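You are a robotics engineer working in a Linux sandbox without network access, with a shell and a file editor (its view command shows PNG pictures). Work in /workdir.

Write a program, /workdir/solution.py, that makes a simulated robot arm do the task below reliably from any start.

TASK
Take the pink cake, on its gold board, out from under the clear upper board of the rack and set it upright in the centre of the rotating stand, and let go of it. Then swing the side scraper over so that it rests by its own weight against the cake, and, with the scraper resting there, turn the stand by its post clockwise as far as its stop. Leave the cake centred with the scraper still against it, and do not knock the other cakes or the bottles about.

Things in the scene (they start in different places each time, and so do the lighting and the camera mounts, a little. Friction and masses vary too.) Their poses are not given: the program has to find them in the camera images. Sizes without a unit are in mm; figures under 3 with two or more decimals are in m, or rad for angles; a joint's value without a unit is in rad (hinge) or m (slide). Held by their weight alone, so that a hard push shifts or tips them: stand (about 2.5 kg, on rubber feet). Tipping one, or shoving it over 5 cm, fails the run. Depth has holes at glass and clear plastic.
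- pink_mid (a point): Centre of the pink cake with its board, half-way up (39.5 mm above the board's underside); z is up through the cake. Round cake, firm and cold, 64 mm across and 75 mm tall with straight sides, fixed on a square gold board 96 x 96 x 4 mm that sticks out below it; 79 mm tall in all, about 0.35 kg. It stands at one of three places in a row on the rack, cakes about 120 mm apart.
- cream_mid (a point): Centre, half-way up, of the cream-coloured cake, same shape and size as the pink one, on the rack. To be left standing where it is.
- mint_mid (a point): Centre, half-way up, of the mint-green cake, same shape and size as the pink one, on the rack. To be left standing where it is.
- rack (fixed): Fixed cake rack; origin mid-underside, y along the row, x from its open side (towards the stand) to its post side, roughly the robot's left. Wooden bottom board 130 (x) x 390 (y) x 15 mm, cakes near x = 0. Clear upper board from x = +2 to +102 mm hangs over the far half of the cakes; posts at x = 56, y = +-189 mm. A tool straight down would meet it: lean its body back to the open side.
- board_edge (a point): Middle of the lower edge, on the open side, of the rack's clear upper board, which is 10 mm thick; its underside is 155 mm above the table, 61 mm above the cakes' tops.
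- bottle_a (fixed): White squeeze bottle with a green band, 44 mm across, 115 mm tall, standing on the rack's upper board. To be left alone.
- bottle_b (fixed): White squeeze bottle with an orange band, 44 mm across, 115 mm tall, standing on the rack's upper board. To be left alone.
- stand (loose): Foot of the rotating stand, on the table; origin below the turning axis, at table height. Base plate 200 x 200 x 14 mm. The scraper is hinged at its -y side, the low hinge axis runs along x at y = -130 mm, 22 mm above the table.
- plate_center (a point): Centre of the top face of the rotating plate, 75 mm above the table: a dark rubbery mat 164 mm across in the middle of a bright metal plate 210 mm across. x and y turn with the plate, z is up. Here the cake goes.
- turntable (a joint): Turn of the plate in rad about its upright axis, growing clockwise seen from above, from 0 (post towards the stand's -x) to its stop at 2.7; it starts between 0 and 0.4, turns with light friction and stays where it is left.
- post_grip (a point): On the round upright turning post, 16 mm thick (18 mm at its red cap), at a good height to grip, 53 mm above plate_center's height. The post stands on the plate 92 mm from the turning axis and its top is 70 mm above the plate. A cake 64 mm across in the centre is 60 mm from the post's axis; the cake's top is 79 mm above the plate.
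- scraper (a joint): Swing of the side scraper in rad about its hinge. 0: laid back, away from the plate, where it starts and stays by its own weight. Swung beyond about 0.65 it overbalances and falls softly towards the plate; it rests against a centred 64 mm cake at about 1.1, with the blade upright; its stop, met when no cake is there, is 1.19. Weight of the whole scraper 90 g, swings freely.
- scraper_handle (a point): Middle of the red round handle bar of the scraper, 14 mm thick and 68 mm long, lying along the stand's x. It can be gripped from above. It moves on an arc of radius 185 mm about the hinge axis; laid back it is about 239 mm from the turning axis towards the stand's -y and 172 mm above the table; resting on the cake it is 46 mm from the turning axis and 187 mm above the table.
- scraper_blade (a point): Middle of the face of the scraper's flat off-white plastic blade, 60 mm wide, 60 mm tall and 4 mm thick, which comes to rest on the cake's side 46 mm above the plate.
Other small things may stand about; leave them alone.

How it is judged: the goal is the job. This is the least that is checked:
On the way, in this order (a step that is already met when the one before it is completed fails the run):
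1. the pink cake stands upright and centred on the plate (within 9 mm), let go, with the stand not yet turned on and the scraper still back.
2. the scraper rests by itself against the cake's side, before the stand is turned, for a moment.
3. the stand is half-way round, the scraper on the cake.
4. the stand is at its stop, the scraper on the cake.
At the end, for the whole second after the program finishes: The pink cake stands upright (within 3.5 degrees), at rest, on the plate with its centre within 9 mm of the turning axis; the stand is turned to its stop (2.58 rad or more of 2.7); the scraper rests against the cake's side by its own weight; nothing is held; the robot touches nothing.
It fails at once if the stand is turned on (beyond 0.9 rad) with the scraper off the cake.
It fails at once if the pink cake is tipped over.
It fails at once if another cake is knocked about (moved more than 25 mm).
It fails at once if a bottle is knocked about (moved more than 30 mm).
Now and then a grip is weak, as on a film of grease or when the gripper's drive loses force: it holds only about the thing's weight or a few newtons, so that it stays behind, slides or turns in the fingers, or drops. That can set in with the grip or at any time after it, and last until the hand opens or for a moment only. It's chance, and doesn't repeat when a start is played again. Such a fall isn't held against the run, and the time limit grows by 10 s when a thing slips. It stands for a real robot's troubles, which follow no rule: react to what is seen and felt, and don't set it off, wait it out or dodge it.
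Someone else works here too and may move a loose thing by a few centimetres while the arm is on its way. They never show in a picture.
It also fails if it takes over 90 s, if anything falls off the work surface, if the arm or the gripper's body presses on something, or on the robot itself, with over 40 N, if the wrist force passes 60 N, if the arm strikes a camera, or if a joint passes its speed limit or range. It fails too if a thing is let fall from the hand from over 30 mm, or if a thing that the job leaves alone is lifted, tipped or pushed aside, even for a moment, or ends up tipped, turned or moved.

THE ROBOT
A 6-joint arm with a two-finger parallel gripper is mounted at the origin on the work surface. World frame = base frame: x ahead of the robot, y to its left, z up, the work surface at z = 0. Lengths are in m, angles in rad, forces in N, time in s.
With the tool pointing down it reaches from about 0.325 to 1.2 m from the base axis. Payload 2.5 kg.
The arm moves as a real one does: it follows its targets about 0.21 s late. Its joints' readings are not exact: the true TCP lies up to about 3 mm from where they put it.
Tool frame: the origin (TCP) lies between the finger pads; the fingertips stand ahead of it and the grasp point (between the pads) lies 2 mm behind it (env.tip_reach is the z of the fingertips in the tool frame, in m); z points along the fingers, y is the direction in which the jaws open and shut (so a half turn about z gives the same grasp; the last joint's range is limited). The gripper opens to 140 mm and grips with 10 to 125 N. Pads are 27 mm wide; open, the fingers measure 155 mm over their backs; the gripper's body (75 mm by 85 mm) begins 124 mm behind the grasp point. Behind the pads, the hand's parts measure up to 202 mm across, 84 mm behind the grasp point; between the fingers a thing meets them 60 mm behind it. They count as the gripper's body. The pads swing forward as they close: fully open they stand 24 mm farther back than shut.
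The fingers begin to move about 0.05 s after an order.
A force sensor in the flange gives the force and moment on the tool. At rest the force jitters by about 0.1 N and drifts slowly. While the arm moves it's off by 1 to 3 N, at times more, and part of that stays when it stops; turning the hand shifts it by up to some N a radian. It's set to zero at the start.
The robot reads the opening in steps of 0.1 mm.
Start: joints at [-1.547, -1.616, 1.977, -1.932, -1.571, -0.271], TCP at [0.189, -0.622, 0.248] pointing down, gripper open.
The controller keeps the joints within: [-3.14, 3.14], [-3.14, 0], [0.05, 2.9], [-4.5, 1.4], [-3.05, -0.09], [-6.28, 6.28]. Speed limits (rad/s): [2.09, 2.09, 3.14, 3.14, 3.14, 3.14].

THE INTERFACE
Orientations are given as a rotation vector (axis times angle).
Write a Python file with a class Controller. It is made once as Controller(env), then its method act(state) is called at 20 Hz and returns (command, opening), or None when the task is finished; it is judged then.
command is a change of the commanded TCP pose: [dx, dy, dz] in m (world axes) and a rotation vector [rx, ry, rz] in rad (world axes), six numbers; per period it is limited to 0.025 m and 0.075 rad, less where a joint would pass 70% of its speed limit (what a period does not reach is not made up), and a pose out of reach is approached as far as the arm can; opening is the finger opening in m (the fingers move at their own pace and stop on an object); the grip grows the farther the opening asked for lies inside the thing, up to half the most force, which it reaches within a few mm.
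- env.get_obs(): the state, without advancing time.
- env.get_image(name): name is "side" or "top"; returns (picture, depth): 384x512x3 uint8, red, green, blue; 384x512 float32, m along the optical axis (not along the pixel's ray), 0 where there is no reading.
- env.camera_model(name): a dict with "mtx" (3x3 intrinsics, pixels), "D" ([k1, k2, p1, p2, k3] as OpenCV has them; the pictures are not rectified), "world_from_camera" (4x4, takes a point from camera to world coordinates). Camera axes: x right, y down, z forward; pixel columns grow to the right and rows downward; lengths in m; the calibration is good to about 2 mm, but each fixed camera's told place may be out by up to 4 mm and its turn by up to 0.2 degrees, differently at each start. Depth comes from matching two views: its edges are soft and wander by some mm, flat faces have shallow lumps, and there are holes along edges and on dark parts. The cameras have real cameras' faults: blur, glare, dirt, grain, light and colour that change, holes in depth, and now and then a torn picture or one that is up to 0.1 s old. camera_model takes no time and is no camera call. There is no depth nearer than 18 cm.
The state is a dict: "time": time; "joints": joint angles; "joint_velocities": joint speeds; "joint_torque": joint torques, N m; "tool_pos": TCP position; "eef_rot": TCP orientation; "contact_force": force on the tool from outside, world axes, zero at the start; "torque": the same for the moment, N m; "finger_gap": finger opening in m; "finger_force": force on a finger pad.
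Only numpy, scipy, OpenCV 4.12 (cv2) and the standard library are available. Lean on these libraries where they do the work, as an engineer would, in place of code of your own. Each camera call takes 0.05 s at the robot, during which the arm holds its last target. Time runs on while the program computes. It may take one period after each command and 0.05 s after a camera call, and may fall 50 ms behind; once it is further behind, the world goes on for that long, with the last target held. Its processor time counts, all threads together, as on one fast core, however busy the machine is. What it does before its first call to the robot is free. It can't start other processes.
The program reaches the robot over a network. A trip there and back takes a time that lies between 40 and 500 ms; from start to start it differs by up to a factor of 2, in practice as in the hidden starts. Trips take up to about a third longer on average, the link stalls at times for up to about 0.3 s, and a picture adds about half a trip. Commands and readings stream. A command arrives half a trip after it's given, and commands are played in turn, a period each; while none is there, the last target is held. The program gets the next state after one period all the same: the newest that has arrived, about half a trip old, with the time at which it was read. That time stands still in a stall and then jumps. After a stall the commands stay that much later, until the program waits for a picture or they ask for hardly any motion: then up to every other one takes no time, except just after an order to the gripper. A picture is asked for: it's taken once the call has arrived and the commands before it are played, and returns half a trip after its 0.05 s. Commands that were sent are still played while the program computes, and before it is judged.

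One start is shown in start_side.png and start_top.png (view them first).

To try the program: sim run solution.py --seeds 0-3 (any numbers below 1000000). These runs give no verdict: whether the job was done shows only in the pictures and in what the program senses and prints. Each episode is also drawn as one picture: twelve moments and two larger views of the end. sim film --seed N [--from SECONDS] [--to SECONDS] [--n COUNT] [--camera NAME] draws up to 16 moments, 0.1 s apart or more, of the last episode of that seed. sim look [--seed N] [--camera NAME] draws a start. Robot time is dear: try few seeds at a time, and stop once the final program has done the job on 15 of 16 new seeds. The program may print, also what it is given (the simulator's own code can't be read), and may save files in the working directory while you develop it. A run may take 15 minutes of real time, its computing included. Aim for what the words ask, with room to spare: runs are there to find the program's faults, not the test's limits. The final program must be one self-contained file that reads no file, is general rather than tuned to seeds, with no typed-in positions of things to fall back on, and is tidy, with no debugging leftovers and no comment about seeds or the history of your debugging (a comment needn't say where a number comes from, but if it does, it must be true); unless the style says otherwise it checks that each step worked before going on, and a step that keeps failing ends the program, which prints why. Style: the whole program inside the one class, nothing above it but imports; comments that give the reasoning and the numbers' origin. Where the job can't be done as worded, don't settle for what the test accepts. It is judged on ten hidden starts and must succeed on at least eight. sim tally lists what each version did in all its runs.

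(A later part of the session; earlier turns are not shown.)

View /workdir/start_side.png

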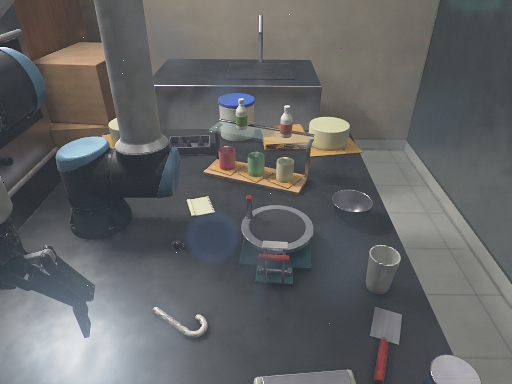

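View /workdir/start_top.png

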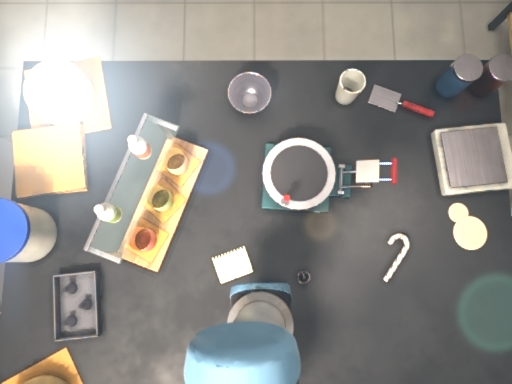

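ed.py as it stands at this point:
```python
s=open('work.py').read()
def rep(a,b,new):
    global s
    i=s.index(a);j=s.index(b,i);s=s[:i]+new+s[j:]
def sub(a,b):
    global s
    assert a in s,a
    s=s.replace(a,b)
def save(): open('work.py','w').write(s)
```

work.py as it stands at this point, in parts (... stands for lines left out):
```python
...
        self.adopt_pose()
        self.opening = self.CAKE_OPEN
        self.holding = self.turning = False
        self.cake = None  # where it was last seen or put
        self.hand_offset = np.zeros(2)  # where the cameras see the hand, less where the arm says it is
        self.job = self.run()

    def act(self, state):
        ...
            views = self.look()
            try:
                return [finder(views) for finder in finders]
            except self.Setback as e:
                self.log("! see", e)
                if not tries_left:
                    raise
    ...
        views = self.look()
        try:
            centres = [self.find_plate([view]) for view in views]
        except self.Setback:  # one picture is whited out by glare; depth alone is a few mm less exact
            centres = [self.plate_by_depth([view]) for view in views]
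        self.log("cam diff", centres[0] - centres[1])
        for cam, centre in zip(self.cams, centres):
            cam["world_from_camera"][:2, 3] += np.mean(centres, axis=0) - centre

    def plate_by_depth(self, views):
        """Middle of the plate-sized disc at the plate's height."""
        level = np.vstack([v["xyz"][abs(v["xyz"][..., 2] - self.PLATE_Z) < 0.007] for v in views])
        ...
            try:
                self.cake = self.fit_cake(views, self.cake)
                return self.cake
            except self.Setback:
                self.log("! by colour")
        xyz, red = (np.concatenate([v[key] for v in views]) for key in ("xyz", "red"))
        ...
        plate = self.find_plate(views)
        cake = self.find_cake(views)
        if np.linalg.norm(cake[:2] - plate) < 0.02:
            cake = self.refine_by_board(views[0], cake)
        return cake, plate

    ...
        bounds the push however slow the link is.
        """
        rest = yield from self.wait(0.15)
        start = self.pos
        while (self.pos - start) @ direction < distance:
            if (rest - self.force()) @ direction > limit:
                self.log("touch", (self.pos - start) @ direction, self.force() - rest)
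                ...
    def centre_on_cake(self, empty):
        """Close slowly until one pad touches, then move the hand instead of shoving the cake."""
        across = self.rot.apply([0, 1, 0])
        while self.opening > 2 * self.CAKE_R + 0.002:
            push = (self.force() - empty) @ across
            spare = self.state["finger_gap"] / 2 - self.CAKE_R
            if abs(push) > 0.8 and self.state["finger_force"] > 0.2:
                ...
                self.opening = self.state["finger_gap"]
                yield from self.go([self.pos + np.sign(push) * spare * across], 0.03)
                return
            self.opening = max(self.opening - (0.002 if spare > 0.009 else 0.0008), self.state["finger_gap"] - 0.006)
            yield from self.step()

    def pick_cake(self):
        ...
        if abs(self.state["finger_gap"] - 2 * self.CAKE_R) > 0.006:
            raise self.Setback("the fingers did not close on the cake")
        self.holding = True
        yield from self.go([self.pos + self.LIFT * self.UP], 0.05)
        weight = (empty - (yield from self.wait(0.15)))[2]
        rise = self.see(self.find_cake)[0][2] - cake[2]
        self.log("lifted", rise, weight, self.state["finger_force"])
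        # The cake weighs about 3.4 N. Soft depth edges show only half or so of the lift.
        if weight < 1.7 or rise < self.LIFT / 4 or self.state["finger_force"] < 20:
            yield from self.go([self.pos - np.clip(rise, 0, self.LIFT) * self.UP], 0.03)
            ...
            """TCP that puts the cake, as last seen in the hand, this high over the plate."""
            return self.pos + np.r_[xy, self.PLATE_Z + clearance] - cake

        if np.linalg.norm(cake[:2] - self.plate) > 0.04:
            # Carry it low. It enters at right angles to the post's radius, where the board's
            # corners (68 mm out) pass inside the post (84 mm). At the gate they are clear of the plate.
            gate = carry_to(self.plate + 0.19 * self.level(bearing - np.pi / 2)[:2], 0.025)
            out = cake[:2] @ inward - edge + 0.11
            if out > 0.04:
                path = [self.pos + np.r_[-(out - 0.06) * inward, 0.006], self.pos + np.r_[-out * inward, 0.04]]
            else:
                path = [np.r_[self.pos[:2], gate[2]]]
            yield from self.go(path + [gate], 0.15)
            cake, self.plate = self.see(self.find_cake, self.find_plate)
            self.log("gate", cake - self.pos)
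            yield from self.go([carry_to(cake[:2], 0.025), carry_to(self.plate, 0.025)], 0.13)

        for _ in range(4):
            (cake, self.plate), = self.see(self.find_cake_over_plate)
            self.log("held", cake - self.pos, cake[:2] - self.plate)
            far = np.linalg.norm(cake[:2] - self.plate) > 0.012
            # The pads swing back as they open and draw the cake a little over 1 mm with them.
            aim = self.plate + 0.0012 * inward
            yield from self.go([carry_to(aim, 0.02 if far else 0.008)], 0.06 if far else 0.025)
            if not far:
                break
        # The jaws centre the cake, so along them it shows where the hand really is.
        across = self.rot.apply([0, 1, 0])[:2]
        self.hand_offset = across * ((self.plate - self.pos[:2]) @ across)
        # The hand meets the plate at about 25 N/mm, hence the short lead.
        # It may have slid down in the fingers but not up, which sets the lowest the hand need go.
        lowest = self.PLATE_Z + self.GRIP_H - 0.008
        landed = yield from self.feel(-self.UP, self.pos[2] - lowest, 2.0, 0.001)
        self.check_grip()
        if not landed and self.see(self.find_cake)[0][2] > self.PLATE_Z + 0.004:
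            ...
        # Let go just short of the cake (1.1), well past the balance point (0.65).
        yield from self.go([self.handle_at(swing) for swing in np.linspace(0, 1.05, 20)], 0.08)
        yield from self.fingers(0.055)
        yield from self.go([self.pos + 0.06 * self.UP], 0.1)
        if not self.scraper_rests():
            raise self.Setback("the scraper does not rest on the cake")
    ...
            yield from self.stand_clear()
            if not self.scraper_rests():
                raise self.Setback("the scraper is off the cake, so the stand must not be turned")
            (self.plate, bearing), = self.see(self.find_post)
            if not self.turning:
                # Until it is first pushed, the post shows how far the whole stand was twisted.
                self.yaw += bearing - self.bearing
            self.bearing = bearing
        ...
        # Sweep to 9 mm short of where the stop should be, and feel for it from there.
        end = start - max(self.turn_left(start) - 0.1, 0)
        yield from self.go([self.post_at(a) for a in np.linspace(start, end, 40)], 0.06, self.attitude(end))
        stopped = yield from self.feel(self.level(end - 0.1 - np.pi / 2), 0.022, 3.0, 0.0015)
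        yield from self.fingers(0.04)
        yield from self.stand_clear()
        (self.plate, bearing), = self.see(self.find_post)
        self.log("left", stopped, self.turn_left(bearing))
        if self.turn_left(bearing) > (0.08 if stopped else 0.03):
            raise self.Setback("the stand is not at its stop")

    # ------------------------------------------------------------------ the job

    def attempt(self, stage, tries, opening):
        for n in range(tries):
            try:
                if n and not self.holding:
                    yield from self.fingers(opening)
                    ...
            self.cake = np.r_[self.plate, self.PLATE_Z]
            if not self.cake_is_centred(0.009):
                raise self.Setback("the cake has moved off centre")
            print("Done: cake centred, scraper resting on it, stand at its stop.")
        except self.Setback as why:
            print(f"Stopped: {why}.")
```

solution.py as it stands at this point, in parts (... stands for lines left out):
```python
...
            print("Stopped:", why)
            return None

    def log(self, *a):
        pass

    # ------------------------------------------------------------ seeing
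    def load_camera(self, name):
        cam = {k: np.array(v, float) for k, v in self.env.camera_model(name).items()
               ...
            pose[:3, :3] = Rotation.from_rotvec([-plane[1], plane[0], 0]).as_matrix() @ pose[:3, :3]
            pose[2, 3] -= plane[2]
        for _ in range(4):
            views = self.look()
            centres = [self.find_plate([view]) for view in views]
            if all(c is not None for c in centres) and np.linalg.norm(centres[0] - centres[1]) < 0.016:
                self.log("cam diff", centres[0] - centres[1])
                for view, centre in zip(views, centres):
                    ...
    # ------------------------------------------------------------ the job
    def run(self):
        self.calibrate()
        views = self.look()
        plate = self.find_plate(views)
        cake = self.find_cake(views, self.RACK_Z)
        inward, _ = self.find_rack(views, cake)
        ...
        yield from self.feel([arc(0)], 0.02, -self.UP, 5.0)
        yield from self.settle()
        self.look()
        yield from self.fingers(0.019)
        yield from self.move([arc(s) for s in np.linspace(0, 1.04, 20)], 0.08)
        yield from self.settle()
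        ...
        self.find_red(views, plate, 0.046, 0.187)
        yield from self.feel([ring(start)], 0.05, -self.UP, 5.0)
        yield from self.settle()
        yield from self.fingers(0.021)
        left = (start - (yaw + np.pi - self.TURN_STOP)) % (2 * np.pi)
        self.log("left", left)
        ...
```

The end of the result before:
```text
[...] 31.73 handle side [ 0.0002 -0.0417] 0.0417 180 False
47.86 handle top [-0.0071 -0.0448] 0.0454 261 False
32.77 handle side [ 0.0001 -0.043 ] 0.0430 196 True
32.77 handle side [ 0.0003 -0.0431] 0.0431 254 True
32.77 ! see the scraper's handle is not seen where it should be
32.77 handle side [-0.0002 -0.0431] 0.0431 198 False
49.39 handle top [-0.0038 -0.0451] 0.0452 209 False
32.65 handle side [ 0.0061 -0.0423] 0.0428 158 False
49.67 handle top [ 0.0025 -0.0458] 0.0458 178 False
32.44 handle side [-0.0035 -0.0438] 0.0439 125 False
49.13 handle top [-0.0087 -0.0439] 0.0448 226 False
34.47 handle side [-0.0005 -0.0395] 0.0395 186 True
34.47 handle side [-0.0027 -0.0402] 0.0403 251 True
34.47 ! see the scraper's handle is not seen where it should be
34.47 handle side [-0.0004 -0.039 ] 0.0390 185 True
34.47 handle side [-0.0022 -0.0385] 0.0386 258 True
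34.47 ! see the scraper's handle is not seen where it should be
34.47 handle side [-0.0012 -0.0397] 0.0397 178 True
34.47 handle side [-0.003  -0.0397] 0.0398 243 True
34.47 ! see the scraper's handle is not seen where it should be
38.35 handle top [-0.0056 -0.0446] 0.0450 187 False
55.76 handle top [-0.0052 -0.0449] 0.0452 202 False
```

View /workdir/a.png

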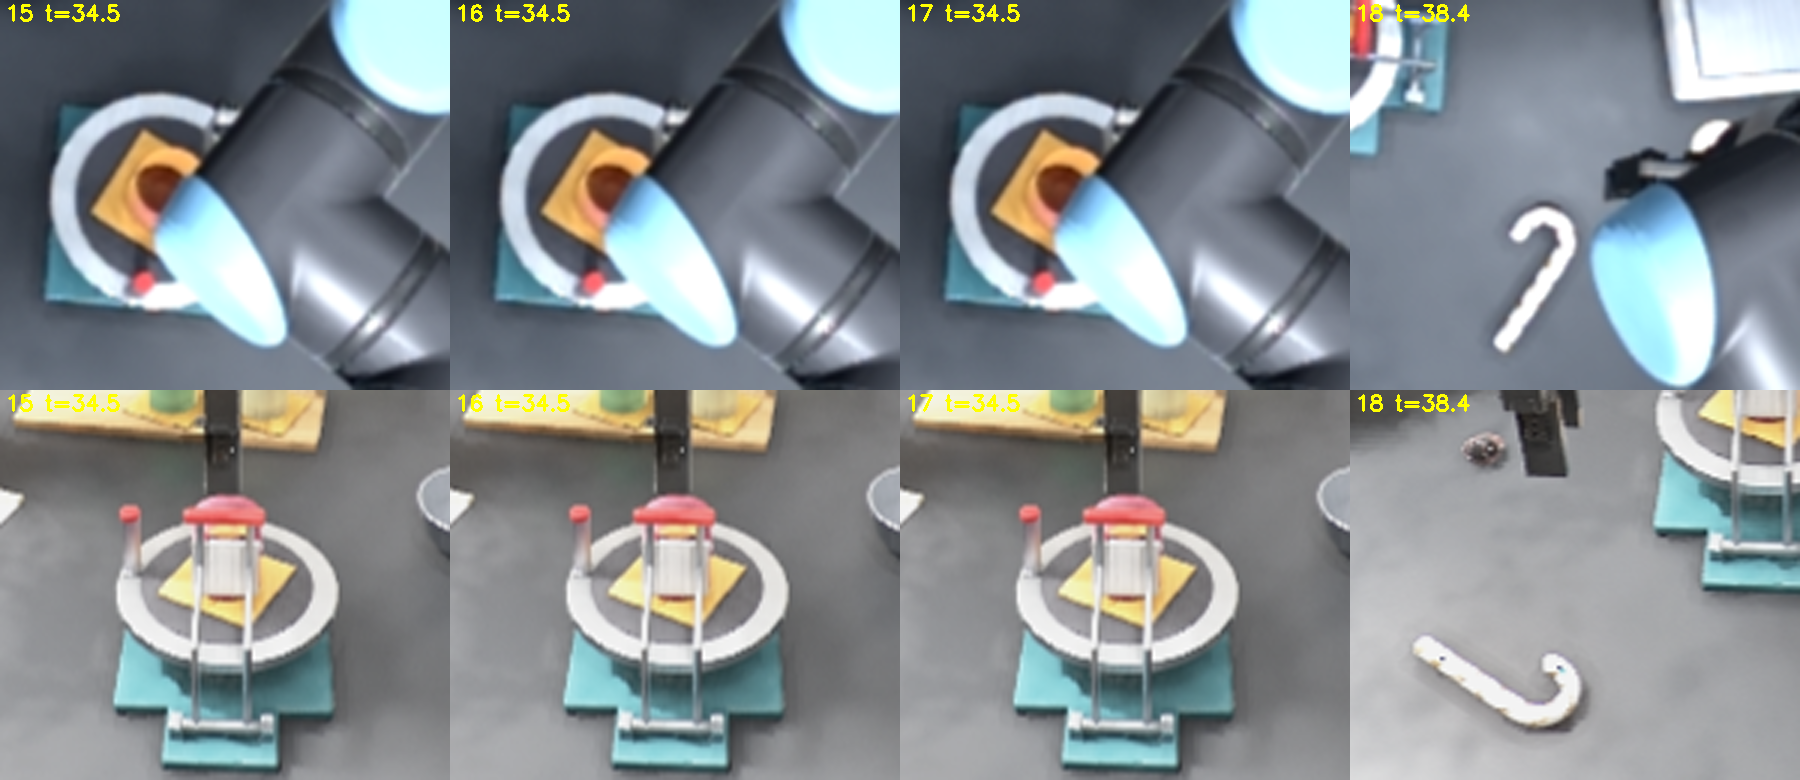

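```bash
cd /workdir; python3 - <<'E'
from ed import *
sub("yield from self.go([self.pos + 0.06 * self.UP], 0.1)","yield from self.go([self.pos + 0.085 * self.UP], 0.13)  # high enough not to hide the handle")
save()
E
cat > inj_tail.py <<'E'

_B2 = Controller
class Controller(_B2):
    on = None
    def act(s, st):
        r = super().act(st)
        if r is None: return r
        mode = {'r329818': 'lift', 'r303758': 'edge', 'r306062': 'table', 'r336282': 'plate'}[s.tag]
        d = np.linalg.norm(st['tool_pos'][:2] - s.plate)
        if s.on is None and s.holding and dict(lift=True, edge=0.082 < st['tool_pos'][2], table=d < 0.23, plate=d < 0.045)[mode]:
            s.on = st['time']; s.log('! inject', mode)
        if s.on:
            if not s.holding or (st['time'] > s.on + .6 and mode != 'lift'): s.on = False
            else: return r[0], 0.0642
        return r
E
cat work.py dbg_tail.py inj_tail.py > inj.py; sim run inj.py --seeds 21,22,25,26
```

```text
seed 21: ran (60.47 s)
  peaks (forces smoothed over 0.04 s; joint_speed as a share of its limit): {'wrist_N': 10.03, 'joint_speed': 0.28}
  printed:
    tag r329818
    11.4 s: the grip on the cake is weak; trying again
    Done: cake centred, scraper resting on it, stand at its stop.
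    10.06 ! inject lift
    11.39 ! setback the grip on the cake is weak
seed 22: ran (60.31 s)
  peaks (forces smoothed over 0.04 s; joint_speed as a share of its limit): {'wrist_N': 15.7, 'joint_speed': 0.27}
  printed:
    tag r303758
    13.3 s: the cake slid out of the fingers; trying again
    Done: cake centred, scraper resting on it, stand at its stop.
    12.46 ! inject edge
    13.30 ! setback the cake slid out of the fingers
    15.26 ! by colour
seed 25: ran (62.83 s, 0.07 s of it while the program computed)
  peaks (forces smoothed over 0.04 s; joint_speed as a share of its limit): {'wrist_N': 8.49, 'joint_speed': 0.27}
  printed:
    tag r306062
    14.0 s: the cake slid out of the fingers; trying again
    Done: cake centred, scraper resting on it, stand at its stop.
    12.93 ! inject table
    13.69 ! by colour
    13.99 ! setback the cake slid out of the fingers
seed 26: ran (53.03 s)
  peaks (forces smoothed over 0.04 s; joint_speed as a share of its limit): {'wrist_N': 10.22, 'joint_speed': 0.28}
  printed:
    tag r336282
    Done: cake centred, scraper resting on it, stand at its stop.
    17.02 ! inject plate
seed 21 drawn, picture: /workdir/pics/film_41_21.png
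seed 22 drawn, picture: /workdir/pics/film_41_22.png
seed 25 drawn, picture: /workdir/pics/film_41_25.png
seed 26 drawn, picture: /workdir/pics/film_41_26.png
4 run
```

```bash
cd /workdir; for t in r303758 r306062 r336282; do awk '$1>12 && $1<33' runs/$t.log | grep "!\|held\|placed\|lifted\|touch\|gate\|centre"; echo; done; sim film --seed 25 --from 12.5 --to 27 --n 12
```

```text
12.46 ! inject edge
13.30 ! setback the cake slid out of the fingers
15.26 ! by colour
15.26 placed [-0.0872  0.3037 -0.072 ]
21.83 lifted 0.0230 3.6137 63.1611
24.75 gate [ 0.0014 -0.0009 -0.037 ]
27.18 held [ 0.0013  0.0058 -0.041 ] [-0.0003  0.0072]
28.73 touch 0.0002 [-0.3162  0.4856  2.2543]
30.73 placed [ 0.0017 -0.0046  0.    ]

12.93 ! inject table
13.69 ! by colour
13.69 gate [-0.0105 -0.0201 -0.1485]
13.99 ! setback the cake slid out of the fingers
15.73 placed [ 0.0294  0.1653 -0.076 ]
22.07 lifted 0.0110 3.8674 63.1770
23.95 gate [ 0.0021 -0.     -0.0465]
26.35 held [ 0.0023 -0.0019 -0.047 ] [ 0.0003 -0.0003]
29.97 touch 0.0085 [-0.4269 -0.7309  2.7689]
31.93 placed [ 0.0011 -0.0013  0.0005]

15.15 gate [-0.0009 -0.0018 -0.0485]
17.02 ! inject plate
17.57 held [ 0.0002  0.0011 -0.074 ] [0.0013 0.0031]
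20.95 touch 0.0087 [-1.1541 -0.0533  6.0782]
22.75 placed [ 0.0002  0.0003 -0.001 ]

picture: /workdir/pics/part_0_25.png
```

View /workdir/pics/part_0_25.png

View /workdir/pics/film_41_22.png

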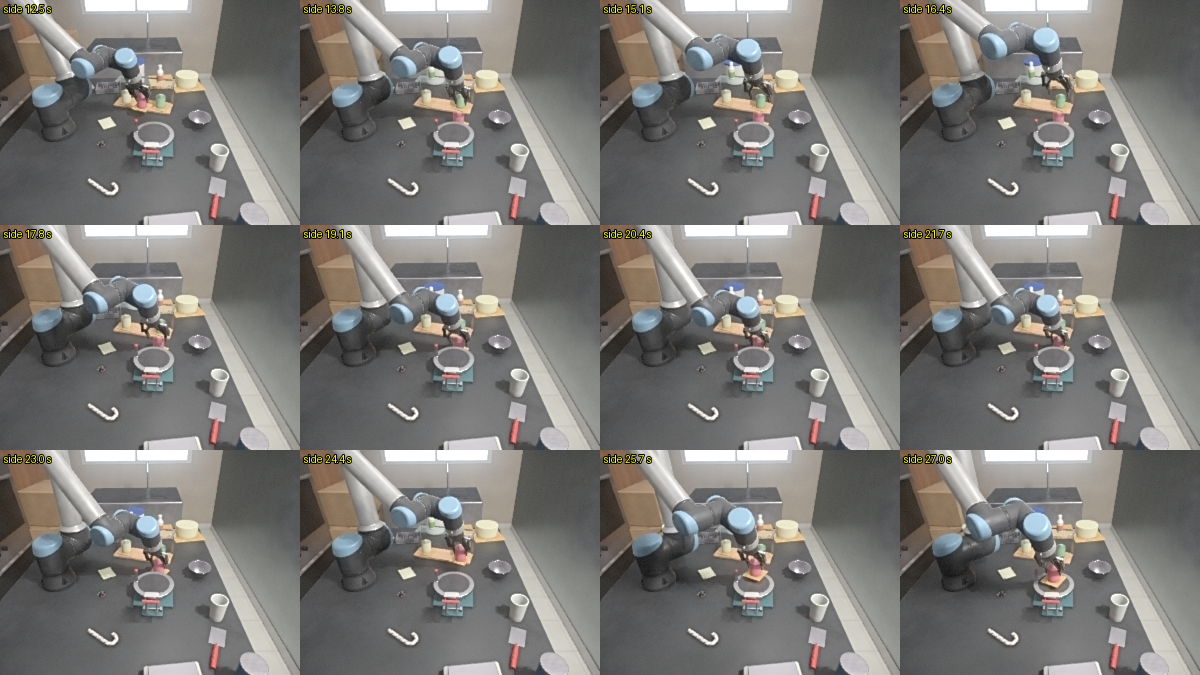

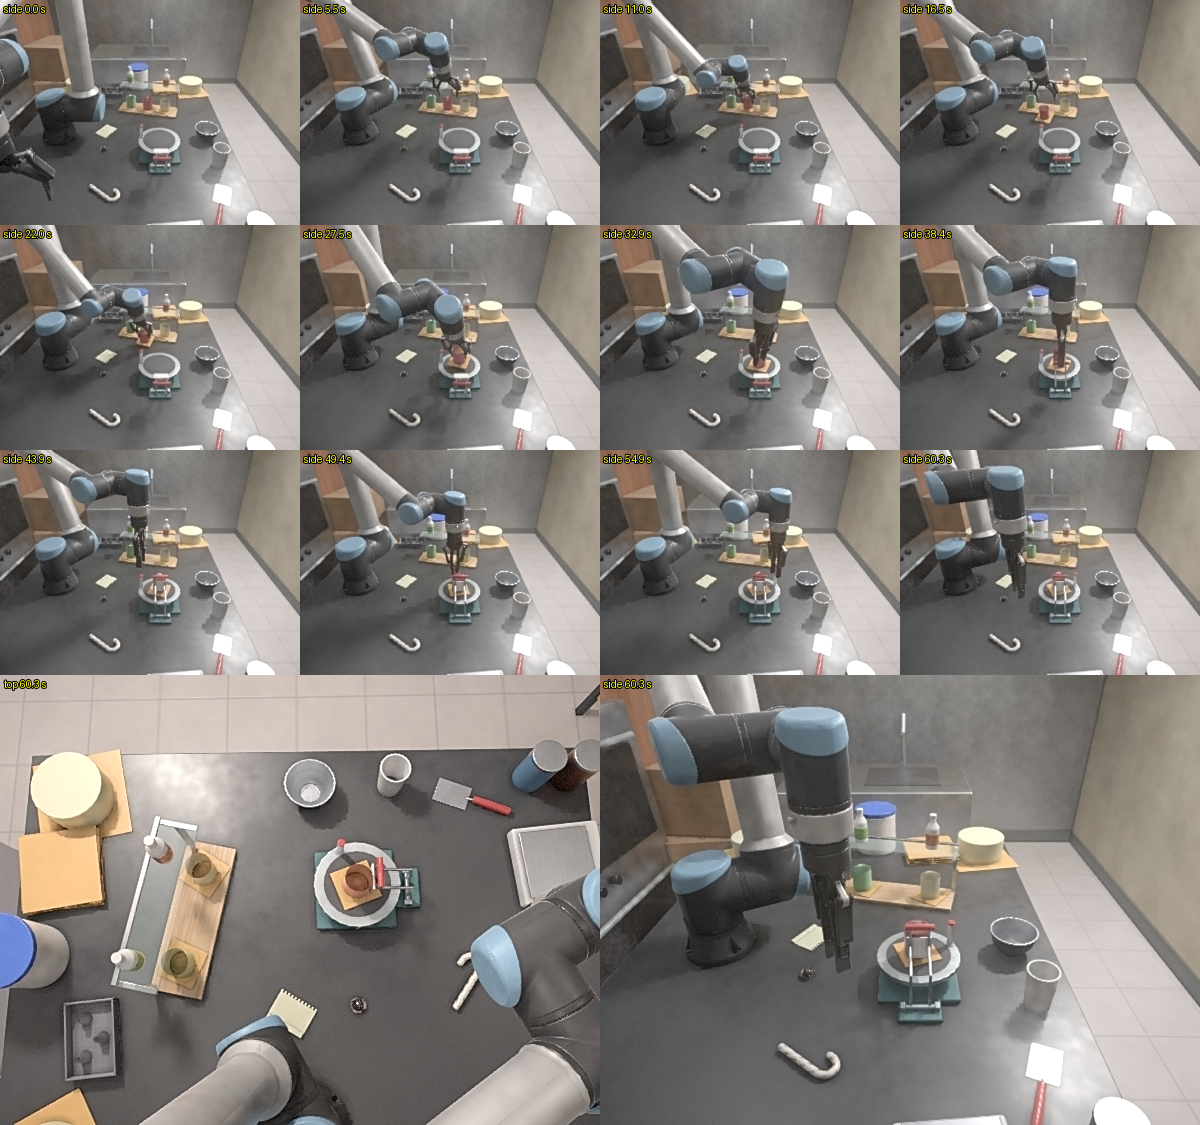

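```bash
cd /workdir; python3 - <<'E'
from ed import *
rep("        views = self.look()\n        try:\n            centres","    def plate_by_depth",'''        gaps = []
        for _ in range(3):  # the median outvotes a torn picture
            views = self.look()
            try:
                top, side = (self.find_plate([view]) for view in views)
            except self.Setback:  # one picture is whited out by glare; depth alone is a few mm less exact
                top, side = (self.plate_by_depth([view]) for view in views)
            gaps.append(side - top)
        self.log("cam diff", gaps)
        for cam, share in zip(self.cams, (0.5, -0.5)):
            cam["world_from_camera"][:2, 3] += share * np.median(gaps, axis=0)

''')
sub('''        start = self.pos
        while (self.pos - start) @ direction < distance:''','''        start, end = self.pos, self.state["time"] + 15
        while (self.pos - start) @ direction < distance and self.state["time"] < end:''')
sub('''        while self.opening > 2 * self.CAKE_R + 0.002:
''','''        end = self.state["time"] + 4
        while self.opening > 2 * self.CAKE_R + 0.002 and self.state["time"] < end:
''')
sub('''            self.opening = max(self.opening - (0.002 if spare > 0.009 else 0.0008), self.state["finger_gap"] - 0.006)
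''','''            pace = 0.002 if spare > 0.009 else 0.0008
            self.opening = max(self.opening - pace, self.state["finger_gap"] - 0.006)
''')
rep("        if np.linalg.norm(cake[:2] - self.plate) > 0.04:","        # The jaws centre",'''        if np.linalg.norm(cake[:2] - self.plate) > 0.04:
            # Carry it low, in case it slips. It enters at right angles to the post's radius, where the
            # board's corners (68 mm out) pass inside the post (84 mm); at 0.19 they are outside the plate.
            entry = self.level(bearing - np.pi / 2)[:2]
            outside = carry_to(self.plate + 0.19 * entry, 0.025)
            out = cake[:2] @ inward - edge + 0.11  # how far it must come to be clear of the rack
            if out > 0.04:
                path = [self.pos + np.r_[(0.06 - out) * inward, 0.006], self.pos + np.r_[-out * inward, 0.04]]
            else:
                path = [np.r_[self.pos[:2], outside[2]]]
            yield from self.go(path + [outside], 0.15)
            # Look again before the rim and before the post: the cake may have slid, or the stand been moved.
            for short in (0.07, 0.0):
                cake, self.plate = self.see(self.find_cake, self.find_plate)
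                self.log("gate", cake - self.pos)
                yield from self.go([carry_to(cake[:2], 0.025), carry_to(self.plate + short * entry, 0.025)], 0.13)

        for _ in range(4):
            (cake, self.plate), = self.see(self.find_cake_over_plate)
            self.log("held", cake - self.pos, cake[:2] - self.plate)
            if np.linalg.norm(cake[:2] - self.plate) < 0.012:
                break
            yield from self.go([carry_to(self.plate, 0.025)], 0.06)
        else:
            raise self.Setback("the cake cannot be brought over the centre")
        # The pads swing back as they open and draw the cake about 1 mm with them.
        # 15 mm up, even a board that hangs 10 degrees askew is still clear.
        yield from self.go([carry_to(self.plate + 0.0012 * inward, 0.015)], 0.025)
''')
sub('''        # The hand meets the plate at about 25 N/mm, hence the short lead.
        # It may have slid down in the fingers but not up, which sets the lowest the hand need go.
        lowest = self.PLATE_Z + self.GRIP_H - 0.008
''','''        # Any lower and the pads would near the board. Contact is stiff (about 25 N/mm), hence the short lead.
        lowest = self.PLATE_Z + self.GRIP_H - 0.015
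''')
sub('''        stopped = yield from self.feel(self.level(end - 0.1 - np.pi / 2), 0.022, 3.0, 0.0015)
''','''        # The free plate turns with about 0.5 N, so 3 N is the stop.
        stopped = self.state["finger_force"] > 3
        if not stopped:
            stopped = yield from self.feel(self.level(end - 0.1 - np.pi / 2), 0.022, 3.0, 0.0015)
''')
sub('''        (self.plate, bearing), = self.see(self.find_post)
        self.log("left", stopped, self.turn_left(bearing))
        if self.turn_left(bearing) > (0.08 if stopped else 0.03):''','''        (self.plate, self.bearing), = self.see(self.find_post)
        self.log("left", stopped, self.turn_left(self.bearing))
        if not stopped or self.turn_left(self.bearing) > 0.07:  # the bearing is good to about 0.04''')
sub('''            print("Done: cake centred, scraper resting on it, stand at its stop.")''','''            print(f"Done: cake {1000 * np.linalg.norm(self.cake[:2] - self.plate):.1f} mm from the axis, "
                  f"scraper resting on it, stand at {self.TURN_STOP - self.turn_left(self.bearing):.2f} rad.")''')
sub('''            cake = self.refine_by_board(views[0], cake)''','''            cake = self.cake = self.refine_by_board(views[0], cake)''')
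sub('''            except self.Setback:
                self.log("! by colour")''','''            except self.Setback:
                self.log("! by colour")
                self.cake = None''')
sub('''        yield from self.go([self.pos + self.LIFT * self.UP], 0.05)''','''        yield from self.go([self.pos + self.LIFT * self.UP], 0.05)''')
sub("# The cake weighs about 3.4 N. Soft depth edges show only half or so of the lift.","# The cake weighs about 3.4 N, and a sound grip reads about 60 N. Soft depth edges under-read the rise.")
sub("except self.Setback as e:\n                self.log(\"! see\", e)","except self.Setback:\n                self.log(\"! see\", __import__('sys').exc_info()[1])")
sub('''    def attempt(self, stage, tries, opening):
''','''    def attempt(self, stage, tries, opening):
        """Run a stage; after a setback open to `opening`, back off (unless still holding the cake) and repeat."""
''')
sub('''        self.cake = None  # where it was last seen or put
''','''        self.cake = None  # where it was last seen or put
        self.rack = self.plate = self.yaw = self.bearing = None  # as last seen
''')
sub("        yield from self.fingers(0.019)","        yield from self.fingers(0.019)  # round the 14 mm bar")
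sub("        yield from self.fingers(0.021)","        yield from self.fingers(0.021)  # round the 18 mm cap")
save()
import re
t=open('work.py').read()
t=t.replace('''    def log(self, *a):
        pass

''','')
open('solution.py','w').write(''.join(l for l in t.splitlines(True) if 'self.log(' not in l))
E
python3 -c "import solution"; cat solution.py; awk 'length>120' solution.py
```

```text
from itertools import product

import cv2
import numpy as np
from scipy.ndimage import gaussian_filter1d, map_coordinates
from scipy.optimize import least_squares
from scipy.spatial.transform import Rotation


class Controller:
    """Sets the pink cake on the stand, lays the scraper against it and turns the stand.

    The job is written as generators that yield one command per period. Each stage
    starts from fresh pictures and ends with a check, so after a setback it is simply
    run again. Lengths are in m, angles in rad, forces in N.
    """

    class Setback(Exception):
        """A step did not work; the text says why."""

    DT = 0.05
    UP = np.array([0.0, 0.0, 1.0])

    # Sizes from the task description; heights are above the table.
    CAKE_R, CAKE_H, BOARD_HALF, BOARD_T = 0.032, 0.079, 0.048, 0.004
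    RACK_Z, RACK_LENGTH, RACK_HALF_DEPTH, SHELF_Z, SHELF_X = 0.015, 0.39, 0.065, 0.155, 0.002
    PLATE_Z, PLATE_R, MAT_R = 0.075, 0.105, 0.082
    POST_R, POST_TOP, POST_GRIP, TURN_STOP = 0.092, 0.145, 0.128, 2.7
    HINGE_Y, HINGE_Z, HANDLE_R = -0.130, 0.022, 0.185
    HANDLE_BACK, HANDLE_REST = (0.239, 0.172), (0.046, 0.187)  # (distance from the axis, height)

    # Grip a little above the cake's middle, so that it hangs upright even in a weak grip.
    GRIP_H = 0.047
    # 14 mm spare on each side of the cake, with the fingers still well clear of its neighbours.
    CAKE_OPEN = 0.092
    # Far enough inside the 64 mm cake for the full grip force.
    CAKE_SHUT = 0.050
    # First lift on the rack: clears the neighbours' 4 mm boards and stays low under the shelf.
    LIFT = 0.012
    # Above everything on the stand: the scraper's handle tops out at 0.214.
    TRAVEL_Z = 0.27

    # Plan-view grid over the table in front of the robot; a cell is about one pixel.
    CELL, GRID_ORIGIN, GRID_SHAPE = 0.003, np.array([0.1, -0.6]), (300, 400)

    def __init__(self, env):
        self.env = env
        self.cams = [self.load_camera(name) for name in ("top", "side")]
        self.state = env.get_obs()
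        self.adopt_pose()
        self.opening = self.CAKE_OPEN
        self.holding = self.turning = False
        self.cake = None  # where it was last seen or put
        self.rack = self.plate = self.yaw = self.bearing = None  # as last seen
        self.hand_offset = np.zeros(2)  # where the cameras see the hand, less where the arm says it is
        self.job = self.run()

    def act(self, state):
        self.state = state
        return next(self.job, None)

    # ------------------------------------------------------------------ seeing

    def load_camera(self, name):
        model = self.env.camera_model(name)
        cam = {key: np.array(model[key], float) for key in ("mtx", "D", "world_from_camera")}
        pixels = np.dstack(np.meshgrid(np.arange(512.0), np.arange(384.0)))
        xy = cv2.undistortPoints(pixels.reshape(-1, 1, 2), cam["mtx"], cam["D"]).reshape(384, 512, 2)
        return dict(cam, name=name, rays=np.dstack([xy, np.ones((384, 512))]).astype(np.float32))

    def look(self):
        """One view per camera: world point per pixel (NaN in holes), picture, redness."""
        views = []
        for cam in self.cams:
            rgb, depth = self.env.get_image(cam["name"])
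            pose = cam["world_from_camera"].astype(np.float32)
            rays = cv2.transform(cam["rays"], pose[:3, :3])
            xyz = rays * np.where(depth > 0, depth, np.nan)[..., None] + pose[:3, 3]
            # The table is grey, so its colour in the picture is the colour of the light.
            light = np.median(rgb[::4, ::4][abs(xyz[::4, ::4, 2]) < 0.008], axis=0) + 10
            smooth = cv2.GaussianBlur(rgb.astype(np.float32), (0, 0), 0.6)
            r, g, b = cv2.split(smooth * (light.mean() / light).astype(np.float32))
            # About 0.4 on red and pink, less in glare, and below 0 on gold, wood, cream and mint.
            red = (r - g - np.maximum(g - b, 0)) / (r + g + 20)
            views.append(dict(cam=cam, eye=pose[:3, 3], rays=rays, xyz=xyz, rgb=rgb, red=red))
        return views

    def see(self, *finders):
        """Apply the finders to one pair of pictures; a bad picture is simply taken again."""
        for tries_left in (2, 1, 0):
            views = self.look()
            try:
                return [finder(views) for finder in finders]
            except self.Setback:
                if not tries_left:
                    raise

    @staticmethod
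    def project(cam, points):
        """Pixel rows and columns of world points, laid out for map_coordinates."""
        pose = np.linalg.inv(cam["world_from_camera"])
        local = points.reshape(-1, 3) @ pose[:3, :3].T + pose[:3, 3]
        uv = cv2.projectPoints(local, np.zeros(3), np.zeros(3), cam["mtx"], cam["D"])[0]
        return uv.reshape(-1, 2).T[::-1].reshape((2,) + points.shape[:-1])

    def raster(self, points, weights=None):
        """Number (or weight) of the points in each cell of the plan-view grid."""
        edges = [o + self.CELL * (np.arange(n + 1) - 0.5) for o, n in zip(self.GRID_ORIGIN, self.GRID_SHAPE)]
        return np.histogram2d(points[:, 0], points[:, 1], edges, weights=weights)[0].astype(np.float32)

    def best_match(self, grid, profile, reach):
        """The place where a round template, given as weight against radius, fits best."""
        n = int(reach / self.CELL)
        template = profile(np.hypot(*np.mgrid[-n:n + 1, -n:n + 1]) * self.CELL).astype(np.float32)
        score = cv2.filter2D(grid, -1, template, borderType=cv2.BORDER_CONSTANT)
        return self.GRID_ORIGIN + self.CELL * np.array(np.unravel_index(score.argmax(), score.shape))

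    def calibrate(self):
        """Take out most of the cameras' mounting errors.

        Each is tilted and raised until it sees the table at z = 0. Then both are shifted
        to agree on the plate's centre, so that their points can be pooled.
        """
        for view in self.look():
            pose, p = view["cam"]["world_from_camera"], view["xyz"][::2, ::2].reshape(-1, 3)
            p = p[(abs(p[:, 2]) < 0.02) & (abs(p[:, 0] - 0.45) < 0.35) & (abs(p[:, 1]) < 0.6)]
            terms = np.c_[p[:, :2] - pose[:2, 3], np.ones(len(p))]
            keep = np.ones(len(p), bool)
            for band in (0.01, 0.006, 0.004, 0.004, 0.004):  # narrows to twice the depth noise
                plane = np.linalg.lstsq(terms[keep], p[keep, 2], rcond=None)[0]
                keep = abs(terms @ plane - p[:, 2]) < band
            pose[:3, :3] = Rotation.from_rotvec([-plane[1], plane[0], 0]).as_matrix() @ pose[:3, :3]
            pose[2, 3] -= plane[2]
        gaps = []
        for _ in range(3):  # the median outvotes a torn picture
            views = self.look()
            try:
                top, side = (self.find_plate([view]) for view in views)
            except self.Setback:  # one picture is whited out by glare; depth alone is a few mm less exact
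                top, side = (self.plate_by_depth([view]) for view in views)
            gaps.append(side - top)
        for cam, share in zip(self.cams, (0.5, -0.5)):
            cam["world_from_camera"][:2, 3] += share * np.median(gaps, axis=0)

    def plate_by_depth(self, views):
        """Middle of the plate-sized disc at the plate's height."""
        level = np.vstack([v["xyz"][abs(v["xyz"][..., 2] - self.PLATE_Z) < 0.007] for v in views])
        grid = cv2.morphologyEx(np.minimum(self.raster(level), 1), cv2.MORPH_CLOSE, np.ones((3, 3)))
        centre = self.best_match(grid, lambda r: 1.0 * (r < self.PLATE_R) - (abs(r - 0.125) < 0.012), 0.14)
        cells = self.GRID_ORIGIN + self.CELL * np.argwhere(grid)
        cells = cells[np.linalg.norm(cells - centre, axis=1) < self.PLATE_R + 0.008]
        if len(cells) < 300:
            raise self.Setback("the plate is not in sight")
        # The hull bridges what the cake or the scraper hides of the disc.
        m = cv2.moments(cv2.convexHull(np.float32(cells / self.CELL)))
        return self.CELL * np.array([m["m10"], m["m01"]]) / m["m00"]

    def find_plate(self, views):
        """The turning axis: roughly from depth, then finely from the edge of mat and metal."""
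        centre = self.plate_by_depth(views)
        spokes = self.level(np.linspace(0, 2 * np.pi, 72, endpoint=False))
        for reach in (0.016, 0.008):
            radii = self.MAT_R + np.arange(-reach, reach, 0.0005)
            samples = np.r_[centre, self.PLATE_Z] + spokes[:, None] * radii[:, None]
            edges = []
            for view in views:
                pixels = self.project(view["cam"], samples)
                grey = map_coordinates(cv2.cvtColor(view["rgb"], cv2.COLOR_RGB2GRAY), pixels, float, order=1)
                rise = gaussian_filter1d(grey, 3, axis=1, order=1, mode="nearest")
                hidden = map_coordinates(view["xyz"][..., 2], pixels, order=0) > self.PLATE_Z + 0.012
                usable = ~hidden.any(axis=1) & (rise.max(axis=1) > 0.7)
                edges.append(samples[np.arange(len(spokes)), rise.argmax(axis=1), :2][usable])
            edges = np.vstack(edges)
            if len(edges) < 25:
                raise self.Setback("the plate is not in sight")
            fit = least_squares(lambda x: np.linalg.norm(edges - x[:2], axis=1) - x[2],
                                np.r_[centre, self.MAT_R], loss="cauchy", f_scale=0.001)
            centre = fit.x[:2]
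        if np.sum(abs(fit.fun) < 0.002) < 25 or abs(fit.x[2] - self.MAT_R) > 0.005:
            raise self.Setback("the plate's edge is not clear")
        return centre

    def find_post(self, views):
        """Plate centre and the post's bearing from it, from the points that stand up at its radius."""
        plate, points = self.find_plate(views), []
        for view in views:
            shaft = abs(view["xyz"][..., 2] - (self.POST_TOP - 0.025)) < 0.025
            rays = view["rays"][shaft]
            # What is seen is the post's near face; its axis lies about 6 mm farther along the ray.
            points.append(view["xyz"][shaft] + 0.006 * rays / np.linalg.norm(rays, axis=1, keepdims=True))
        points = np.vstack(points)[:, :2] - plate
        points = points[abs(np.linalg.norm(points, axis=1) - self.POST_R) < 0.015]
        bearings = np.arange(-0.3, 3.8, 0.005)  # its travel, with room for yaw, but not the scraper's side
        distances = np.linalg.norm(points - self.POST_R * self.level(bearings)[:, None, :2], axis=2)
        votes = np.exp(-(distances / 0.009) ** 2).sum(axis=1)
        if votes.max() < 15:
            raise self.Setback("the post is not seen")
        return plate, bearings[votes.argmax()]

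    def find_handle(self, views, place):
        """Plate centre and the stand's yaw, from the scraper's handle, which lies on its -y axis.

        Depth is poor on so thin a bar, so it only picks the red blob; the position comes from
        where the blob's line of sight meets the expected height. The top view is tried first.
        """
        plate, (radius, height) = self.find_plate(views), place
        for least_red, view in product((0.15, 0.06), views):  # the second level is for glare
            x, y, z = cv2.split(view["xyz"])
            out = np.hypot(x - plate[0], y - plate[1])
            near = (abs(z - height) < 0.018) & (abs(out - radius) < 0.025)
            near = cv2.dilate(near.astype(np.uint8), np.ones((11, 11))) > 0
            on_cake = (out < self.CAKE_R + 0.01) & (z < self.PLATE_Z + self.CAKE_H + 0.006)
            behind_arm = cv2.dilate((z > height + 0.04).astype(np.uint8), np.ones((7, 7))) > 0
            mask = (view["red"] > least_red) & near & ~on_cake
            _, labels, stats, _ = cv2.connectedComponentsWithStats(mask.astype(np.uint8))
            # The whole bar covers about 200 pixels in either picture.
            for label in 1 + np.flatnonzero(stats[1:, cv2.CC_STAT_AREA] >= 90):
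                blob = labels == label
                ray = view["rays"][blob].mean(axis=0)
                spot = (view["eye"] + ray * (height - view["eye"][2]) / ray[2])[:2] - plate
                if abs(np.linalg.norm(spot) - radius) < 0.012 and not behind_arm[blob].any():
                    return plate, np.arctan2(spot[0], -spot[1])
        raise self.Setback("the scraper's handle is not seen where it should be")

    def find_cake(self, views):
        """Middle of the underside of the pink cake's board.

        It is followed by its shape from where it should be. Colour, which glare can wash out,
        is needed only to pick it out at first and to find it again after a fall.
        """
        if self.holding:
            self.cake = self.pos - self.GRIP_H * self.UP
        if self.cake is not None:
            try:
                self.cake = self.fit_cake(views, self.cake)
                return self.cake
            except self.Setback:
                self.cake = None
        xyz, red = (np.concatenate([v[key] for v in views]) for key in ("xyz", "red"))
        # These heights hold the wall of a standing cake, but neither the mat nor the red handles.
        z = xyz[..., 2]
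        pink = (red > 0.03) & (z > 0.03) & (z < 0.125) & (abs(z - self.PLATE_Z) > 0.008)
        centre = self.match_wall(xyz[pink], red[pink])
        heights = z[pink][np.linalg.norm(xyz[pink][:, :2] - centre, axis=1) < self.CAKE_R + 0.008]
        if len(heights) < 30:
            raise self.Setback("the pink cake is not seen")
        self.cake = self.fit_cake(views, np.r_[centre, self.PLATE_Z if np.median(heights) > 0.09 else self.RACK_Z])
        return self.cake

    def match_wall(self, points, weights=None):
        return self.best_match(np.sqrt(self.raster(points, weights)),
                               lambda r: np.exp(-((r - self.CAKE_R) / 0.005) ** 2), 0.045)

    def fit_cake(self, views, guess):
        """The cake within a few cm of a guess. The cameras show no top face, so a circle is fitted to its wall."""
        points = np.vstack([v["xyz"][np.hypot(v["xyz"][..., 0] - guess[0], v["xyz"][..., 1] - guess[1]) < 0.085]
                            for v in views])
        centre = self.match_wall(points[abs(points[:, 2] - guess[2] - 0.042) < 0.018])
        out = np.linalg.norm(points[:, :2] - centre, axis=1)
        # The gold board is the commonest height just outside the wall; in the hand it may have slid down.
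        levels = guess[2] + np.arange(-0.04, 0.025, 0.0005)
        votes = np.exp(-((levels[:, None] - points[abs(out - 0.043) < 0.005, 2]) / 0.004) ** 2).sum(axis=1)
        base = levels[votes.argmax()] - self.BOARD_T
        wall = points[(abs(points[:, 2] - base - 0.045) < 0.025) & (out < 0.055), :2]
        if len(wall) < 60 or votes.max() < 12:
            raise self.Setback("no upright pink cake is seen")
        fit = least_squares(lambda c: np.linalg.norm(wall - c, axis=1) - self.CAKE_R, centre,
                            loss="cauchy", f_scale=0.002)
        on_circle = wall[abs(fit.fun) < 0.004] - fit.x
        sectors = np.histogram(np.arctan2(on_circle[:, 1], on_circle[:, 0]), 12, (-np.pi, np.pi))[0]
< truncated lines 271-422 >
...         ahead = (self.pos - self.state["tool_pos"]) @ direction
            yield from self.step(direction * np.clip(lead - ahead, 0, lead / 4))
        return False

    def fingers(self, opening):
        """Order an opening and wait for the fingers to reach it or stop on something."""
        self.opening = opening
        yield from self.wait(0.2)
        for _ in range(15):
            gap = self.state["finger_gap"]
            yield from self.wait(0.1)
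            if abs(self.state["finger_gap"] - gap) < 0.0003 and (
                    abs(gap - opening) < 0.001 or self.state["finger_force"] > 1):
                break

    def check_grip(self):
        if self.holding and self.state["finger_gap"] < self.CAKE_SHUT + 0.003:
            self.holding = False
            raise self.Setback("the cake slid out of the fingers")

    def withdraw(self):
        """Back the empty hand out along its own axis, the one way that is always free."""
        axis = self.rot.apply(self.UP)
        yield from self.go([self.pos - axis * max(0.23 - self.pos[2], 0) / -axis[2]], 0.15)

    def stand_clear(self):
        """Wait high on the scraper's side of the stand, where the arm hides it from neither camera."""
        yield from self.withdraw()
        yield from self.go([np.r_[self.pos[:2], self.TRAVEL_Z], np.r_[self.plate + [-0.15, -0.25], self.TRAVEL_Z]], 0.25)

    # ------------------------------------------------------------------ the cake

    def grip_pose(self, cake):
        """TCP and attitude for the cake, leaning enough to pass under the shelf."""
        inward, edge = self.rack
        under = cake[:2] @ inward - edge
        headroom = self.SHELF_Z - self.RACK_Z - self.GRIP_H - self.LIFT
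        # Keep the tool's axis 35 mm from the shelf's edge. More lean than needed would fold
        # the elbow to its limit at the near end of the rack.
        lean = np.arctan2(under, headroom) + np.arcsin(0.035 / np.hypot(under, headroom))
        rot = self.attitude(np.arctan2(inward[1], inward[0]), np.clip(lean, 0.54, 0.78))
        return self.for_arm(cake[:2], cake[2] + self.GRIP_H), rot

    def centre_on_cake(self, empty):
        """Close slowly until one pad touches, then move the hand instead of shoving the cake."""
        across = self.rot.apply([0, 1, 0])
        end = self.state["time"] + 4
        while self.opening > 2 * self.CAKE_R + 0.002 and self.state["time"] < end:
            push = (self.force() - empty) @ across
            spare = self.state["finger_gap"] / 2 - self.CAKE_R
            if abs(push) > 0.8 and self.state["finger_force"] > 0.2:
                self.opening = self.state["finger_gap"]
                yield from self.go([self.pos + np.sign(push) * spare * across], 0.03)
                return
            pace = 0.002 if spare > 0.009 else 0.0008
            self.opening = max(self.opening - pace, self.state["finger_gap"] - 0.006)
            yield from self.step()

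    def pick_cake(self):
        cake, = self.see(self.find_cake)
        grip, rot = self.grip_pose(cake)
        self.opening = self.CAKE_OPEN
        if np.linalg.norm(grip - self.pos) > 0.3:
            yield from self.glide([np.r_[self.plate, self.TRAVEL_Z]], 0.35, rot)
        # 75 mm back the fingertips are still above the cake: the last safe place to see if it was moved.
        back = [0, 0, -0.075]
        yield from self.go([grip + 2 * rot.apply(back), grip + rot.apply(back)], 0.22, rot)
        for _ in range(3):
            grip, rot = self.grip_pose(*self.see(self.find_cake))
            if np.linalg.norm(grip + rot.apply(back) - self.pos) < 0.004:
                break
            yield from self.go([grip + rot.apply(back)], 0.08, rot)
        else:
            raise self.Setback("the cake keeps moving")
        yield from self.go([grip], 0.07, rot)
        cake, = self.see(self.find_cake)
        if np.linalg.norm(self.for_arm(cake[:2], self.pos[2]) - self.pos) > 0.008:
            raise self.Setback("the cake is not between the fingers")
        empty = yield from self.wait(0.2)
        yield from self.centre_on_cake(empty)
        yield from self.fingers(self.CAKE_SHUT)
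        if abs(self.state["finger_gap"] - 2 * self.CAKE_R) > 0.006:
            raise self.Setback("the fingers did not close on the cake")
        self.holding = True
        yield from self.go([self.pos + self.LIFT * self.UP], 0.05)
        weight = (empty - (yield from self.wait(0.15)))[2]
        rise = self.see(self.find_cake)[0][2] - cake[2]
        # The cake weighs about 3.4 N, and a sound grip reads about 60 N. Soft depth edges under-read the rise.
        if weight < 1.7 or rise < self.LIFT / 4 or self.state["finger_force"] < 20:
            yield from self.go([self.pos - np.clip(rise, 0, self.LIFT) * self.UP], 0.03)
            self.holding = False
            raise self.Setback("the grip on the cake is weak")

    def place_cake(self):
        inward, edge = self.rack
        cake, (self.plate, bearing) = self.see(self.find_cake, self.find_post)

        def carry_to(xy, clearance):
            """TCP that puts the cake, as last seen in the hand, this high over the plate."""
            return self.pos + np.r_[xy, self.PLATE_Z + clearance] - cake

        if np.linalg.norm(cake[:2] - self.plate) > 0.04:
            # Carry it low, in case it slips. It enters at right angles to the post's radius, where the
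            # board's corners (68 mm out) pass inside the post (84 mm); at 0.19 they are outside the plate.
            entry = self.level(bearing - np.pi / 2)[:2]
            outside = carry_to(self.plate + 0.19 * entry, 0.025)
            out = cake[:2] @ inward - edge + 0.11  # how far it must come to be clear of the rack
            if out > 0.04:
                path = [self.pos + np.r_[(0.06 - out) * inward, 0.006], self.pos + np.r_[-out * inward, 0.04]]
            else:
                path = [np.r_[self.pos[:2], outside[2]]]
            yield from self.go(path + [outside], 0.15)
            # Look again before the rim and before the post: the cake may have slid, or the stand been moved.
            for short in (0.07, 0.0):
                cake, self.plate = self.see(self.find_cake, self.find_plate)
                yield from self.go([carry_to(cake[:2], 0.025), carry_to(self.plate + short * entry, 0.025)], 0.13)

        for _ in range(4):
            (cake, self.plate), = self.see(self.find_cake_over_plate)
            if np.linalg.norm(cake[:2] - self.plate) < 0.012:
                break
            yield from self.go([carry_to(self.plate, 0.025)], 0.06)
        else:
            raise self.Setback("the cake cannot be brought over the centre")
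        # The pads swing back as they open and draw the cake about 1 mm with them.
        # 15 mm up, even a board that hangs 10 degrees askew is still clear.
        yield from self.go([carry_to(self.plate + 0.0012 * inward, 0.015)], 0.025)
        # The jaws centre the cake, so along them it shows where the hand really is.
        across = self.rot.apply([0, 1, 0])[:2]
        self.hand_offset = across * ((self.plate - self.pos[:2]) @ across)
        # Any lower and the pads would near the board. Contact is stiff (about 25 N/mm), hence the short lead.
        lowest = self.PLATE_Z + self.GRIP_H - 0.015
        landed = yield from self.feel(-self.UP, self.pos[2] - lowest, 2.0, 0.001)
        self.check_grip()
        if not landed and self.see(self.find_cake)[0][2] > self.PLATE_Z + 0.004:
            raise self.Setback("the cake did not touch down")
        self.holding, self.cake = False, np.r_[self.plate, self.PLATE_Z]
        yield from self.fingers(self.CAKE_OPEN)
        yield from self.withdraw()

    def cake_is_centred(self, tolerance):
        (cake, self.plate), = self.see(self.find_cake_over_plate)
        return np.linalg.norm(cake[:2] - self.plate) < tolerance and abs(cake[2] - self.PLATE_Z) < 0.006

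    def bring_cake(self):
        # The tolerance is 5 of the 9 mm allowed; the rest is left for errors of sight.
        if not self.holding:
            if self.cake_is_centred(0.005):
                return
            yield from self.pick_cake()
        yield from self.place_cake()
        if not self.cake_is_centred(0.005):
            raise self.Setback("the cake is not centred")

    # ------------------------------------------------------------------ the scraper and the post
    # Both move on fixed arcs. The fingers close round them with a little play, so that a
    # few mm of error in the arc slide in the jaws and do not drag the loose stand about.

    def handle_at(self, swing):
        angle = np.arctan2(-self.HANDLE_BACK[0] - self.HINGE_Y, self.HANDLE_BACK[1] - self.HINGE_Z) + swing
        xy = self.plate + self.level(self.yaw + np.pi / 2)[:2] * (self.HINGE_Y + self.HANDLE_R * np.sin(angle))
        # 5 mm high: the pads still cover the bar, and the tips barely reach the rods below it.
        return self.for_arm(xy, self.HINGE_Z + self.HANDLE_R * np.cos(angle) + 0.005)

    def scraper_rests(self):
        """Whether the scraper is on the cake. On its empty stop the handle would be 15 mm nearer the axis."""
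        try:
            self.see(lambda views: self.find_handle(views, self.HANDLE_REST))
        except self.Setback:
            return False
        return True

    def come_down(self, point, rot, clear):
        """Bring the open fingers down round a part of the stand, checking that the stand stays put.

        `clear` is the height above `point` at which the fingertips still pass over the part.
        """
        above = np.r_[point[:2], max(self.pos[2], point[2] + clear + 0.02)]
        yield from self.glide([above], 0.2, rot)
        for height, speed in ((clear, 0.1), (0, 0.035)):
            yield from self.go([point + height * self.UP], speed)
            try:
                shift = self.find_plate(self.look()) - self.plate
            except self.Setback:
                continue  # the arm hides it from above and glare may from the side; the force is still watched
            if np.linalg.norm(shift) > 0.003:
                raise self.Setback("the stand was moved")

    def swing_scraper(self, again):
        if again:
            yield from self.stand_clear()
            if self.scraper_rests():
                return
        (self.plate, self.yaw), (_, self.bearing) = self.see(
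            lambda views: self.find_handle(views, self.HANDLE_BACK), self.find_post)
        self.opening = 0.036  # the blade begins about 37 mm from the bar
        # Of the two equal grasps, this one leaves the last joint room for the turn to come.
        yield from self.come_down(self.handle_at(0), self.attitude(self.yaw + np.pi), 0.03)
        yield from self.fingers(0.019)  # round the 14 mm bar
        # Let go just short of the cake (1.1), well past the balance point (0.65).
        yield from self.go([self.handle_at(swing) for swing in np.linspace(0, 1.05, 20)], 0.08)
        yield from self.fingers(0.055)
        yield from self.go([self.pos + 0.085 * self.UP], 0.13)  # high enough not to hide the handle
        if not self.scraper_rests():
            raise self.Setback("the scraper does not rest on the cake")

    def post_at(self, bearing):
        return self.for_arm(self.plate + self.POST_R * self.level(bearing)[:2], self.POST_GRIP)

    def turn_left(self, bearing):
        """Clockwise angle from the post to its stop."""
        return bearing - (self.yaw + np.pi - self.TURN_STOP)

    def turn_stand(self, again):
        # From over the scraper the arm may hide the post, so the earlier sighting is tried first.
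        if again:
            yield from self.stand_clear()
            if not self.scraper_rests():
                raise self.Setback("the scraper is off the cake, so the stand must not be turned")
            (self.plate, bearing), = self.see(self.find_post)
            if not self.turning:
                # Until it is first pushed, the post shows how far the whole stand was twisted.
                self.yaw += bearing - self.bearing
            self.bearing = bearing
        start = self.bearing
        self.opening = 0.05
        # The jaws close along the post's path, and turn with it.
        yield from self.come_down(self.post_at(start), self.attitude(start), 0.045)
        self.turning = True
        yield from self.fingers(0.021)  # round the 18 mm cap
        # Sweep to 9 mm short of where the stop should be, and feel for it from there.
        end = start - max(self.turn_left(start) - 0.1, 0)
        yield from self.go([self.post_at(a) for a in np.linspace(start, end, 40)], 0.06, self.attitude(end))
        # The free plate turns with about 0.5 N, so 3 N is the stop.
        stopped = self.state["finger_force"] > 3
        if not stopped:
            stopped = yield from self.feel(self.level(end - 0.1 - np.pi / 2), 0.022, 3.0, 0.0015)
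        yield from self.fingers(0.04)
        yield from self.stand_clear()
        (self.plate, self.bearing), = self.see(self.find_post)
        if not stopped or self.turn_left(self.bearing) > 0.07:  # the bearing is good to about 0.04
            raise self.Setback("the stand is not at its stop")

    # ------------------------------------------------------------------ the job

    def attempt(self, stage, tries, opening):
        """Run a stage; after a setback open to `opening`, back off (unless still holding the cake) and repeat."""
        for n in range(tries):
            try:
                if n and not self.holding:
                    yield from self.fingers(opening)
                    yield from self.withdraw()
                yield from stage(n > 0)
                return
            except self.Setback as why:
                if n == tries - 1:
                    raise
                print(f"{self.state['time']:.1f} s: {why}; trying again")

    def run(self):
        try:
            self.calibrate()
            self.rack, self.plate = self.see(self.find_rack, self.find_plate)
            yield from self.attempt(lambda again: self.bring_cake(), 5, self.CAKE_OPEN)
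            yield from self.attempt(self.swing_scraper, 3, 0.04)
            yield from self.attempt(self.turn_stand, 3, 0.04)
            if not self.scraper_rests():
                raise self.Setback("the scraper has come off the cake")
            self.cake = np.r_[self.plate, self.PLATE_Z]
            if not self.cake_is_centred(0.009):
                raise self.Setback("the cake has moved off centre")
            print(f"Done: cake {1000 * np.linalg.norm(self.cake[:2] - self.plate):.1f} mm from the axis, "
                  f"scraper resting on it, stand at {self.TURN_STOP - self.turn_left(self.bearing):.2f} rad.")
        except self.Setback as why:
            print(f"Stopped: {why}.")
        yield from self.go([np.r_[self.pos[:2], self.TRAVEL_Z], np.r_[self.plate + [-0.15, -0.25], self.TRAVEL_Z]], 0.25)
```

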